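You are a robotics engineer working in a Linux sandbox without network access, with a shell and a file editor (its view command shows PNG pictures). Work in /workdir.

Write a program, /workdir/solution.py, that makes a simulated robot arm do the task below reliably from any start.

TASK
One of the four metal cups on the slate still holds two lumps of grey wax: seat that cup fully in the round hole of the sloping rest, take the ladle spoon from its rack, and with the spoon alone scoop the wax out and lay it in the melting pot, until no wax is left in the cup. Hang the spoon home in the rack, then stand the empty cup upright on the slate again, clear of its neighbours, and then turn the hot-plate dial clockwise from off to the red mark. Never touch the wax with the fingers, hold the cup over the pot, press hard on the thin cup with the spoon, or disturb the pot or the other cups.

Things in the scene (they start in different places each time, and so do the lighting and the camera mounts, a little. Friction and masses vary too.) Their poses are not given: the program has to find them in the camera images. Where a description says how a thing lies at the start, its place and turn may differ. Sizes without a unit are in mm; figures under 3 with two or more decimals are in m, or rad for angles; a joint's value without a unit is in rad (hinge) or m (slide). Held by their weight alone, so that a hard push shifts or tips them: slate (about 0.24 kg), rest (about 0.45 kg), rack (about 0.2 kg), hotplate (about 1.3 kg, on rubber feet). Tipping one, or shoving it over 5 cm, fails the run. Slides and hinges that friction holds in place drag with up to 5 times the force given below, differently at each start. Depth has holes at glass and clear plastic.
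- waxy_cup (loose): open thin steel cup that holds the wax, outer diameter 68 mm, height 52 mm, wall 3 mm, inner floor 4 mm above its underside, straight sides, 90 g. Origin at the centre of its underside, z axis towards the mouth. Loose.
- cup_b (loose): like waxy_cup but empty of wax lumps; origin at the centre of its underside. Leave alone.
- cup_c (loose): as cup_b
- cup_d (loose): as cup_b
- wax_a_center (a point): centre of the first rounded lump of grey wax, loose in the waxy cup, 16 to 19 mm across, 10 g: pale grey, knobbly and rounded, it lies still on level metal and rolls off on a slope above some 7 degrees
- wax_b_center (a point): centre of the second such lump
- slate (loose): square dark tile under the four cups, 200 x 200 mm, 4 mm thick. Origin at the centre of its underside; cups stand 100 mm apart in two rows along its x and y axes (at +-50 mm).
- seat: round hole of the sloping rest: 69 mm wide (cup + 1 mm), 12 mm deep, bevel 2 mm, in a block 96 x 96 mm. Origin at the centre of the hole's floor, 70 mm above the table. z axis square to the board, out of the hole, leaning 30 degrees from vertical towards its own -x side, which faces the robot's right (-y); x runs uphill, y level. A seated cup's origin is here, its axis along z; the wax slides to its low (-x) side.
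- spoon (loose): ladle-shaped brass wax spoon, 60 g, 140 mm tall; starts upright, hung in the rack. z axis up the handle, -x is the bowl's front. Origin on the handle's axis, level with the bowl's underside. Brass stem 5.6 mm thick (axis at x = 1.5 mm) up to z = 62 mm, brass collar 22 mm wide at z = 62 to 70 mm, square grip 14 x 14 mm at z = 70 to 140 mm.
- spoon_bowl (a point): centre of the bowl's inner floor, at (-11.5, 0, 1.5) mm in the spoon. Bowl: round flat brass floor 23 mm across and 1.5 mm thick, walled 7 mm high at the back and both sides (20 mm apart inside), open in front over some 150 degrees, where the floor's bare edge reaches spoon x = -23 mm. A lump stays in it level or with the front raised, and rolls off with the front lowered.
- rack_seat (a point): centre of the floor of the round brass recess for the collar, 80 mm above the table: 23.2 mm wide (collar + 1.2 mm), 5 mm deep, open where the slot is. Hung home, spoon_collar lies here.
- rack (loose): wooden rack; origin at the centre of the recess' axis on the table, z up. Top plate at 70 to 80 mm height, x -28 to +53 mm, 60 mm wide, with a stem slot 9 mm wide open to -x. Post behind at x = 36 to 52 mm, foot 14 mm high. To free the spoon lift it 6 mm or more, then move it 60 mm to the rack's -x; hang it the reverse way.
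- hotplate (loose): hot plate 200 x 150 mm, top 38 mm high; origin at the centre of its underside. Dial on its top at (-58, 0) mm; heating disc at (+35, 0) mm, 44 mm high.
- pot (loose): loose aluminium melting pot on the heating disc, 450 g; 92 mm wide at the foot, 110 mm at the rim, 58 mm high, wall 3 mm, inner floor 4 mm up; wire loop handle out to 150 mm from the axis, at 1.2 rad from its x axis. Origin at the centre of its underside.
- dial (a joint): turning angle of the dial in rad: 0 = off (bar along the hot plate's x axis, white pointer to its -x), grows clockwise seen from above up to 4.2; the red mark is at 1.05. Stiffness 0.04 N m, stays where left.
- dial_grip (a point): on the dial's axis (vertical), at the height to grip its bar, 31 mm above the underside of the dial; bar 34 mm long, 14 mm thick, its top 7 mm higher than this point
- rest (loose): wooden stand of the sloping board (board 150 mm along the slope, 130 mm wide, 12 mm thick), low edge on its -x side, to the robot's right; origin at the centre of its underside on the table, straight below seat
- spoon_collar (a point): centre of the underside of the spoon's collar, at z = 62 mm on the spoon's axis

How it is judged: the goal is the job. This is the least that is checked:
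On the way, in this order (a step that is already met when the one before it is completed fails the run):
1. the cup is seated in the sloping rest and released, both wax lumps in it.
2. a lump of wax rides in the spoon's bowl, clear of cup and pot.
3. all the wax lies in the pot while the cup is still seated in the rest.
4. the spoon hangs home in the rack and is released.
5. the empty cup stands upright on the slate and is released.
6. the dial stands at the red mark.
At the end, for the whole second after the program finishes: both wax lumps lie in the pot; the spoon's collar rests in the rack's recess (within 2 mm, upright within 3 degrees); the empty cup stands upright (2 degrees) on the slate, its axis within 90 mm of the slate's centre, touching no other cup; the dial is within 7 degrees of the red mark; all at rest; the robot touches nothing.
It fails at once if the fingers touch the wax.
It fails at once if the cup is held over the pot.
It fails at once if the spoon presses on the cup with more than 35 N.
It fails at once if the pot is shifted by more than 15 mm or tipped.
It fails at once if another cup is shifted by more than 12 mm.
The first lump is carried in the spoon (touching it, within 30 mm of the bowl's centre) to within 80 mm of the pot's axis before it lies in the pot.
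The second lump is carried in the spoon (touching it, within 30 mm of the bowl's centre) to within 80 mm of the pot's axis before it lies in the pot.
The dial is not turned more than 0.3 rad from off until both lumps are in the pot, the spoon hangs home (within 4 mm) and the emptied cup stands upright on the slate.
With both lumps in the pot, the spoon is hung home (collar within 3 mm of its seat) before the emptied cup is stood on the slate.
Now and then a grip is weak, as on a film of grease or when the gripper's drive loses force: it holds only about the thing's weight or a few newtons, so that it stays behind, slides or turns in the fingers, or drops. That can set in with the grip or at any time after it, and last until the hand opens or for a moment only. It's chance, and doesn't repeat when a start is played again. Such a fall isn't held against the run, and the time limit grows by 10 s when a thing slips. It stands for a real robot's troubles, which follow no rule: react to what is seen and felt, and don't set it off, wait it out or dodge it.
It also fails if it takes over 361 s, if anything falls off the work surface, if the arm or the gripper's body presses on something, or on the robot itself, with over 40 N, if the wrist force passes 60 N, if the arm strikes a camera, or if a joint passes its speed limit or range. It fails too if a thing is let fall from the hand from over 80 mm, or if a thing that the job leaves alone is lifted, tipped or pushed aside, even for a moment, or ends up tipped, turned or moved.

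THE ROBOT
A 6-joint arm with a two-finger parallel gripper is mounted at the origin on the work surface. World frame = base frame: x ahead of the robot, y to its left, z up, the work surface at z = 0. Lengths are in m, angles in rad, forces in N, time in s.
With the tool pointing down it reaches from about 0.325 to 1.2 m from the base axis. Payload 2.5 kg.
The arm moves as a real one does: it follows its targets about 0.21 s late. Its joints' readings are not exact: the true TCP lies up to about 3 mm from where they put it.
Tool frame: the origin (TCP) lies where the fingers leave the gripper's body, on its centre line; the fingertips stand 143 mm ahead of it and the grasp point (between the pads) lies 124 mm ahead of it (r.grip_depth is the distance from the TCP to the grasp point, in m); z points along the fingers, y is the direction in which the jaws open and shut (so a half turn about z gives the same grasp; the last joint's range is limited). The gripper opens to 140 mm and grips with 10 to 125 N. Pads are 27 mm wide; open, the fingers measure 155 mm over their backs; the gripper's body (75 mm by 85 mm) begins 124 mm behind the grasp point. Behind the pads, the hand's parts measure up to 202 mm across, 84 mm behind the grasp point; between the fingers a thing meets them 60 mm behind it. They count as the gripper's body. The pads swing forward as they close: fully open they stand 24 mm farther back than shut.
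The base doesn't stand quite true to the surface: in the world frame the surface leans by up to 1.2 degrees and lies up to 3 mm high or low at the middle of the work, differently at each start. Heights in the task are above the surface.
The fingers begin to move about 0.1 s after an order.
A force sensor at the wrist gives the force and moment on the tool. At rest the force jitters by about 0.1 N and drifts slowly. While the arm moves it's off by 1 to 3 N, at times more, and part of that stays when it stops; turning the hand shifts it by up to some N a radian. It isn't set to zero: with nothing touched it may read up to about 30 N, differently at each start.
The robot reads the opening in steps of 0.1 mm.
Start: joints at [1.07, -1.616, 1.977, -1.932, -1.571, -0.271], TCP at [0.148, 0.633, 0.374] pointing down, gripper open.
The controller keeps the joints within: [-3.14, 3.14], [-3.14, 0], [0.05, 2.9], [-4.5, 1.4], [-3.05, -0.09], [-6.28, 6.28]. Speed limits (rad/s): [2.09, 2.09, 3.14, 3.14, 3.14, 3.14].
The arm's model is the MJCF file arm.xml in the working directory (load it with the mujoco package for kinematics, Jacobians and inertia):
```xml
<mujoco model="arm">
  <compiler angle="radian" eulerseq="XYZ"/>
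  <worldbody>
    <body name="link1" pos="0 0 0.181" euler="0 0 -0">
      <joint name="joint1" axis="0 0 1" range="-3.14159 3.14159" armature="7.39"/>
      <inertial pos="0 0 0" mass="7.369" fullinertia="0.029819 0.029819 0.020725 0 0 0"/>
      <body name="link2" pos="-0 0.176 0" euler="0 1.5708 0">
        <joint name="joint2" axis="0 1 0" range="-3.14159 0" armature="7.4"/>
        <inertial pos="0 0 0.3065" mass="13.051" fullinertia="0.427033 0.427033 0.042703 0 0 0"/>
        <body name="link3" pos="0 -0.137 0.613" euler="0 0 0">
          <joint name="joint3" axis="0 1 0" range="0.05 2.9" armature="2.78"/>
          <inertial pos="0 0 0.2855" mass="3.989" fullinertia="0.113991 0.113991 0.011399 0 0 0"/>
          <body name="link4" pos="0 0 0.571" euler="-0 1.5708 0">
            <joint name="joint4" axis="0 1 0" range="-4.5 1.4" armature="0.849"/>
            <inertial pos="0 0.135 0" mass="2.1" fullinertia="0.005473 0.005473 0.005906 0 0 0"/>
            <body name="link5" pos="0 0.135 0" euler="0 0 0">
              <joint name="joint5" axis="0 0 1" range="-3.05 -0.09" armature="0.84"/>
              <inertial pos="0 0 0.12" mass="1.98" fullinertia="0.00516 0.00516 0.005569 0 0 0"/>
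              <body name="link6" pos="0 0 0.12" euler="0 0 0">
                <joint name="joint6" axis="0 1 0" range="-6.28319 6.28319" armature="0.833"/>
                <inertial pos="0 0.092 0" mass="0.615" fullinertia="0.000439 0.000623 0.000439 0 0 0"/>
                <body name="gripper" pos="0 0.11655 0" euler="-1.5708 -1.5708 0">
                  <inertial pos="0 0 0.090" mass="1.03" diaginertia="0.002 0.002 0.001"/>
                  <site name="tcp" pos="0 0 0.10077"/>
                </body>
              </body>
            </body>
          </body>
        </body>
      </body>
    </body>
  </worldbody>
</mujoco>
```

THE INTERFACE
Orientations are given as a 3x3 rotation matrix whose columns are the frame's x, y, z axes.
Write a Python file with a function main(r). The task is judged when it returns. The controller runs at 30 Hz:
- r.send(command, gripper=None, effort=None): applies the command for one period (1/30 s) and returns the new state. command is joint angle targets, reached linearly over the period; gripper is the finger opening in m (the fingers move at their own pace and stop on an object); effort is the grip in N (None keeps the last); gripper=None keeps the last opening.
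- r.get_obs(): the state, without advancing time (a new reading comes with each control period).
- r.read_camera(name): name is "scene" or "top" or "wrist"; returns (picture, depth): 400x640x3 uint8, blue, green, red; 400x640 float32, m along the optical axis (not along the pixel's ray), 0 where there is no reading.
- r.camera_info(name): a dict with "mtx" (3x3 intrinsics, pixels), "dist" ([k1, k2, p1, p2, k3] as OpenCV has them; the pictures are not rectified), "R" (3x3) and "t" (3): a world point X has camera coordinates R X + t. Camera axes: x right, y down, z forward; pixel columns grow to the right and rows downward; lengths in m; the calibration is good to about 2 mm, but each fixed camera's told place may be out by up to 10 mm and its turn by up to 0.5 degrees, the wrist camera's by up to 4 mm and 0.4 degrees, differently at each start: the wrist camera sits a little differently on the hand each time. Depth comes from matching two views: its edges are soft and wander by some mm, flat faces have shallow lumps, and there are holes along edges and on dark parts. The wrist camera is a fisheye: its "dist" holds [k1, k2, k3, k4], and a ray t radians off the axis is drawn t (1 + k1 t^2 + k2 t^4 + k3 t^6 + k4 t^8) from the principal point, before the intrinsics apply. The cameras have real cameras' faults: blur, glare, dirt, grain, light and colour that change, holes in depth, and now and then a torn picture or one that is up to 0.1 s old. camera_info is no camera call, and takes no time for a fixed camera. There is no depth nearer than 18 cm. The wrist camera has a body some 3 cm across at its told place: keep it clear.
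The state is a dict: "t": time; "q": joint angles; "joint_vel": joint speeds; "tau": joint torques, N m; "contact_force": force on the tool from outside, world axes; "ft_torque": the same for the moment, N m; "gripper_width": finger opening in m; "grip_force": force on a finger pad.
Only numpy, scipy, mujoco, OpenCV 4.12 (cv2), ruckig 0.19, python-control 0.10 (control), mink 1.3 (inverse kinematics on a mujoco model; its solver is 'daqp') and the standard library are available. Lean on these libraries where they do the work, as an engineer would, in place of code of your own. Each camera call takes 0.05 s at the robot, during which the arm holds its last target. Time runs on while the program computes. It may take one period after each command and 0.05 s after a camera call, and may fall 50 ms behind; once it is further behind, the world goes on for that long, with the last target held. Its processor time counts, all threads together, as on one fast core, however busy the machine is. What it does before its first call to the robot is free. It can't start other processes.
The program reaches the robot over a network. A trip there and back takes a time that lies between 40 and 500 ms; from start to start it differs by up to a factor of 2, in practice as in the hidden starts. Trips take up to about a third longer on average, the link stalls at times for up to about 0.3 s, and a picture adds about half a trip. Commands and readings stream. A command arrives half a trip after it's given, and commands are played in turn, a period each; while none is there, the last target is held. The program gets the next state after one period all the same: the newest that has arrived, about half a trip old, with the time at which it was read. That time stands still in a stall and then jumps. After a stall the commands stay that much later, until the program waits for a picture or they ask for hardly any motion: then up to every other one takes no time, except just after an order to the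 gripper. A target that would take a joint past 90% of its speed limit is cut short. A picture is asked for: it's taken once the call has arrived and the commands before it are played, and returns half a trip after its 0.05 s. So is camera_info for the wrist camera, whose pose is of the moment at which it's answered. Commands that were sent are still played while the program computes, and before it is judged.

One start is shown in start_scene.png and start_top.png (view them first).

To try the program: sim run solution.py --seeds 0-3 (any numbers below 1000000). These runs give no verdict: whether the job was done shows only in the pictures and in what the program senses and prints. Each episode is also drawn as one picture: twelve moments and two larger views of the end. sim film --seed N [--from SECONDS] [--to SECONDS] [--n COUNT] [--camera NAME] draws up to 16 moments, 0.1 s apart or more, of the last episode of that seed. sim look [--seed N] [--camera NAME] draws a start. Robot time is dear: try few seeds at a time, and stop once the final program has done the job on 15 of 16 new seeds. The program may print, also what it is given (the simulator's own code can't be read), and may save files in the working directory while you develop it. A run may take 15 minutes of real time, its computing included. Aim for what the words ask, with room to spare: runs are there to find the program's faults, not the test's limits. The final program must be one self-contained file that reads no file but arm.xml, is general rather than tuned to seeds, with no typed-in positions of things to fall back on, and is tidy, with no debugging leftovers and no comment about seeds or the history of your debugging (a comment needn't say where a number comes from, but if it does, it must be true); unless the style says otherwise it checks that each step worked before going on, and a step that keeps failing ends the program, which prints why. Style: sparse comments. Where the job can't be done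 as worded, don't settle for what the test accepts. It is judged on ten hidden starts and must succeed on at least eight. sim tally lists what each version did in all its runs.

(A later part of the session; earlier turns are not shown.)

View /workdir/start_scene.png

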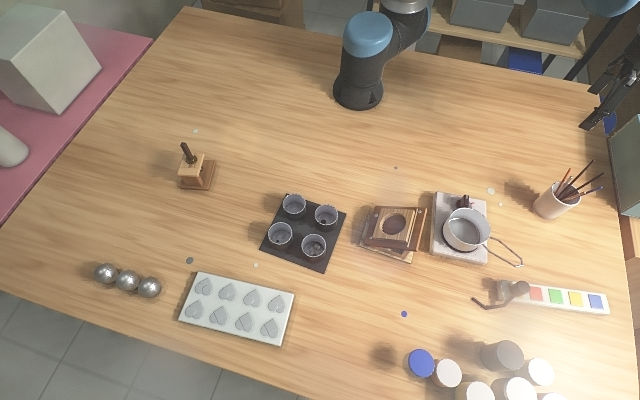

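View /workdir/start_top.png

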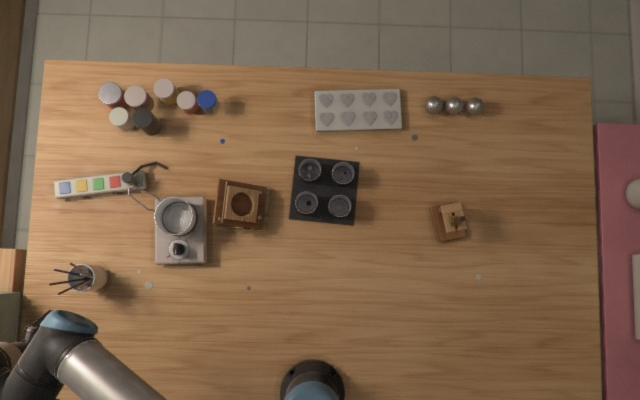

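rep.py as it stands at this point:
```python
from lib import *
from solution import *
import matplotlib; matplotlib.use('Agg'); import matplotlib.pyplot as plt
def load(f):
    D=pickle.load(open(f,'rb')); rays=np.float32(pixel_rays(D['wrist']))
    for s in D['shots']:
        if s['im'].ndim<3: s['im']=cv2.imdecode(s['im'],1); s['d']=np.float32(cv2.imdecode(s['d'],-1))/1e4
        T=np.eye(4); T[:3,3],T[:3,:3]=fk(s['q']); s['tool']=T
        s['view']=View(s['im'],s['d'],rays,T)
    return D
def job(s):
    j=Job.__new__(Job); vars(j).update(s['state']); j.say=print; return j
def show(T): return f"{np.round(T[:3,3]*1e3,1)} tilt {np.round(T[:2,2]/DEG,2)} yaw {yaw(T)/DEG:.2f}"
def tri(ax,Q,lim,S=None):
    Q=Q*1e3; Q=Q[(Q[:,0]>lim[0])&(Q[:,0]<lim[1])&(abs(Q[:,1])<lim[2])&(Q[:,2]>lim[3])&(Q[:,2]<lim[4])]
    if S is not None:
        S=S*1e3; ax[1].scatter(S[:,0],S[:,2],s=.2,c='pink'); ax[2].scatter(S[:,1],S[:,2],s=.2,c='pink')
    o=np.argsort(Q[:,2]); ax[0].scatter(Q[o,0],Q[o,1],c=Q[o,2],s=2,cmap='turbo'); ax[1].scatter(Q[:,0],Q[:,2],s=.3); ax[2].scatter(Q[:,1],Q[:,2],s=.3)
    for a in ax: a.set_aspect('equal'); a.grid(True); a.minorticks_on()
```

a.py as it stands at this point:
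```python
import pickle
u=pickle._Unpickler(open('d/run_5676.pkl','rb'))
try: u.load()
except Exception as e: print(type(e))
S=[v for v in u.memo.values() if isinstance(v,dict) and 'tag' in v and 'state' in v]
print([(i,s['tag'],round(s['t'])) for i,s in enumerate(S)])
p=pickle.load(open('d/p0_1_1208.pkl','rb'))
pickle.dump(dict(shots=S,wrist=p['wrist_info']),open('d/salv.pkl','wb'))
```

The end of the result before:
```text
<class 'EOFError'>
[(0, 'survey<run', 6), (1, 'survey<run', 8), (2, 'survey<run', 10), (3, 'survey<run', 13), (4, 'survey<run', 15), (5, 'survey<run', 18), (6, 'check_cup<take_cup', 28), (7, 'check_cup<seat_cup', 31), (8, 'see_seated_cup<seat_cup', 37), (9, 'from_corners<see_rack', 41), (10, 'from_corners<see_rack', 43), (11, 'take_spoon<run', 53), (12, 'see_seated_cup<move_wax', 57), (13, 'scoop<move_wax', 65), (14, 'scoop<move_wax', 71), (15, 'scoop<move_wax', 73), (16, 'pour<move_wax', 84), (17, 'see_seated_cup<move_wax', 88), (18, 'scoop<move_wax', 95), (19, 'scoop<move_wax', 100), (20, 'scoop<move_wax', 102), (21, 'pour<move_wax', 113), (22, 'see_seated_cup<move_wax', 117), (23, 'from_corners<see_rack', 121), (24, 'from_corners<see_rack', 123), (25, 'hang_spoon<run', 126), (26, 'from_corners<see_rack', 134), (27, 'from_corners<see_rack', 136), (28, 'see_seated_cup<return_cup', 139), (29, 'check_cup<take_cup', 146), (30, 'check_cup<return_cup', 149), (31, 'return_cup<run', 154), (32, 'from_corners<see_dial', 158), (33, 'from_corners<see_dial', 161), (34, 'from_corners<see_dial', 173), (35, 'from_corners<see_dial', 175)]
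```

```bash
cd /workdir; cat > a.py <<'E'
from rep import *
S=load('d/salv.pkl')['shots']
fig,ax=plt.subplots(2,9,figsize=(22,16),width_ratios=[1.2,1,1]*3)
for a,i in zip(ax.reshape(-1,3),(11,12,13,15,22,25)):
    s=S[i]; j=job(s); tri(a,j.points(s['view'],s['tool']@j.held),(-32,18,20,-8,100),SPOON[:,:3]); a[0].set_title(str(i))
plt.tight_layout(); plt.savefig('v.png',dpi=88)
ims=[cv2.resize(S[i]['im'][90:270,220:400],None,fx=3,fy=3,interpolation=cv2.INTER_CUBIC) for i in (11,12,13,14,15,25)]
cv2.imwrite('w.png',np.vstack([np.hstack(ims[:3]),np.hstack(ims[3:])]))
E
python a.py
```

View /workdir/v.png

View /workdir/w.png

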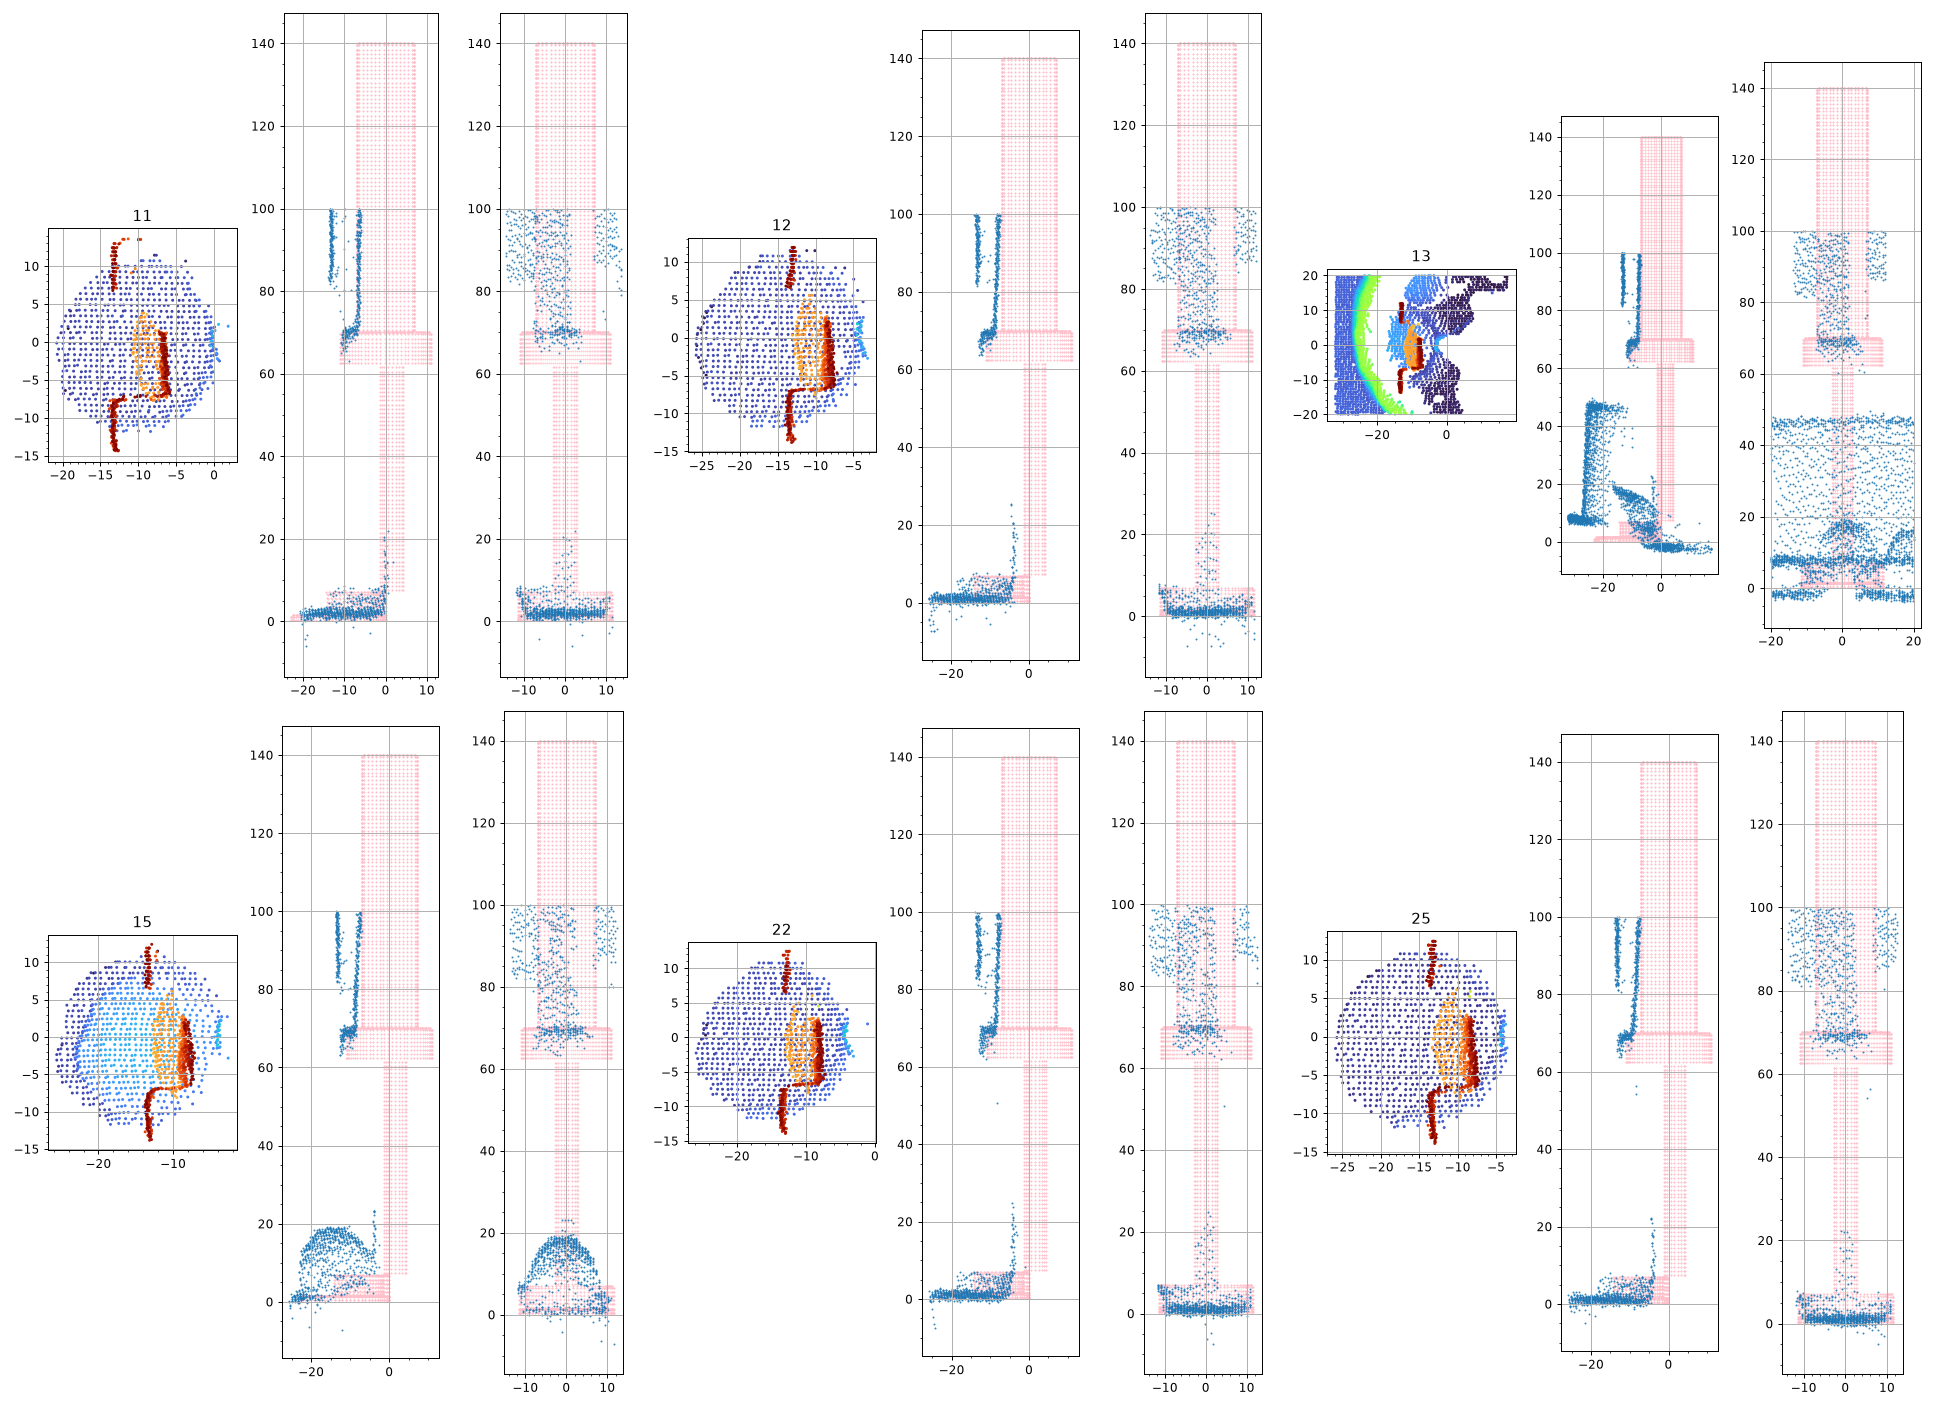

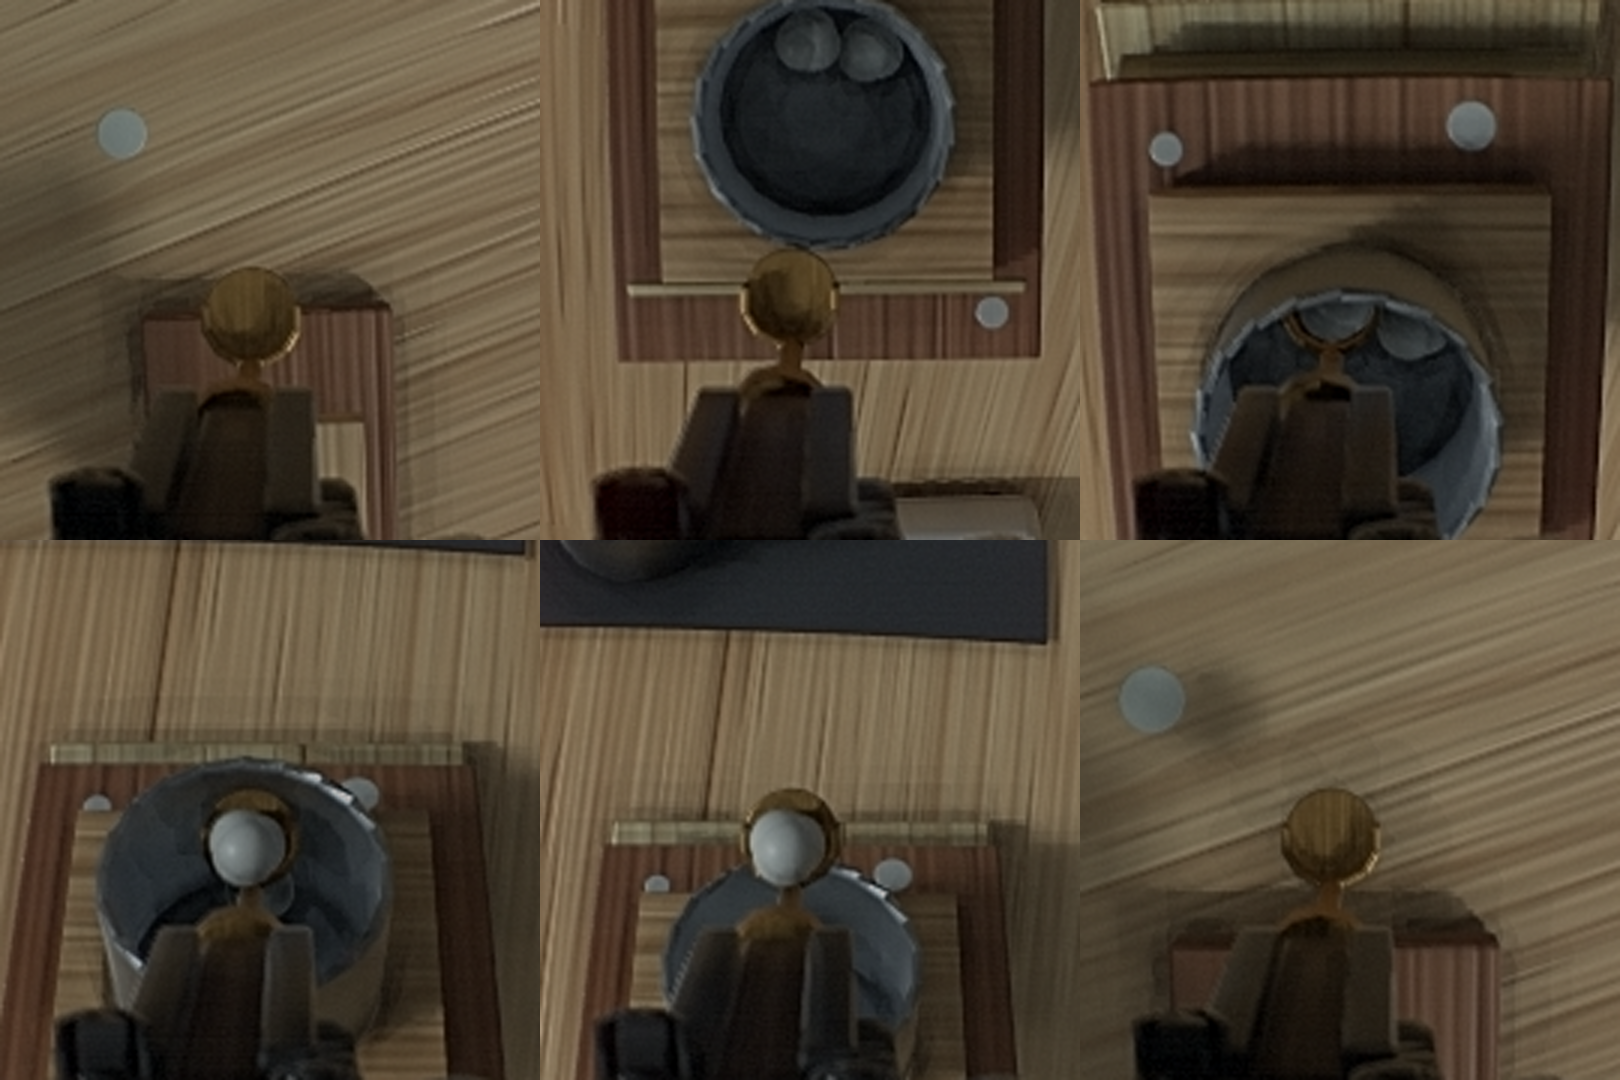

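```bash
cd /workdir; cat > a.py <<'E'
from rep import *
S=load('d/salv.pkl')['shots']
fig,ax=plt.subplots(4,3,figsize=(20,20))
K=S[11]['state']['rack']
for a,i in zip(ax,(9,23,26,32)):
    j=job(S[i]); Kk=K if i<30 else S[34]['state']['hotplate']
    Q=np.vstack([j.points(S[k]['view'],Kk) for k in (i,i+1)])
    if i<30:
        tri(a,Q,(-62,66,55,-3,100),RACK[:,:3])
        for k in (i,i+1): print(k,show(inv(K)@register(RACK,K,j.clouds(S[k]['view']),.008)[0]))
    else: tri(a,Q,(-110,110,90,-3,110),HOTPLATE[:,:3])
plt.tight_layout(); plt.savefig('v.png',dpi=95)
ims=[S[i]['im'] for i in (9,10,23,24,32,33)]
cv2.imwrite('w.png',np.vstack([np.hstack(ims[i:i+2]) for i in (0,2,4)]))
E
python a.py
```

View /workdir/v.png

View /workdir/w.png

```text
9 [-0.4 -0.2 -0.6] tilt [0.1  0.38] yaw 0.03
10 [ 0.3 -1.   0.6] tilt [-0.14  0.3 ] yaw 0.24
23 [-0.6 -0.4 -0.6] tilt [0.09 0.34] yaw 0.11
24 [ 0.3 -1.1  0.9] tilt [-0.14  0.27] yaw 0.13
26 [-0.6 -0.5 -0.7] tilt [0.05 0.34] yaw 0.15
27 [ 0.2 -1.2  0.8] tilt [-0.12  0.26] yaw 0.14
```

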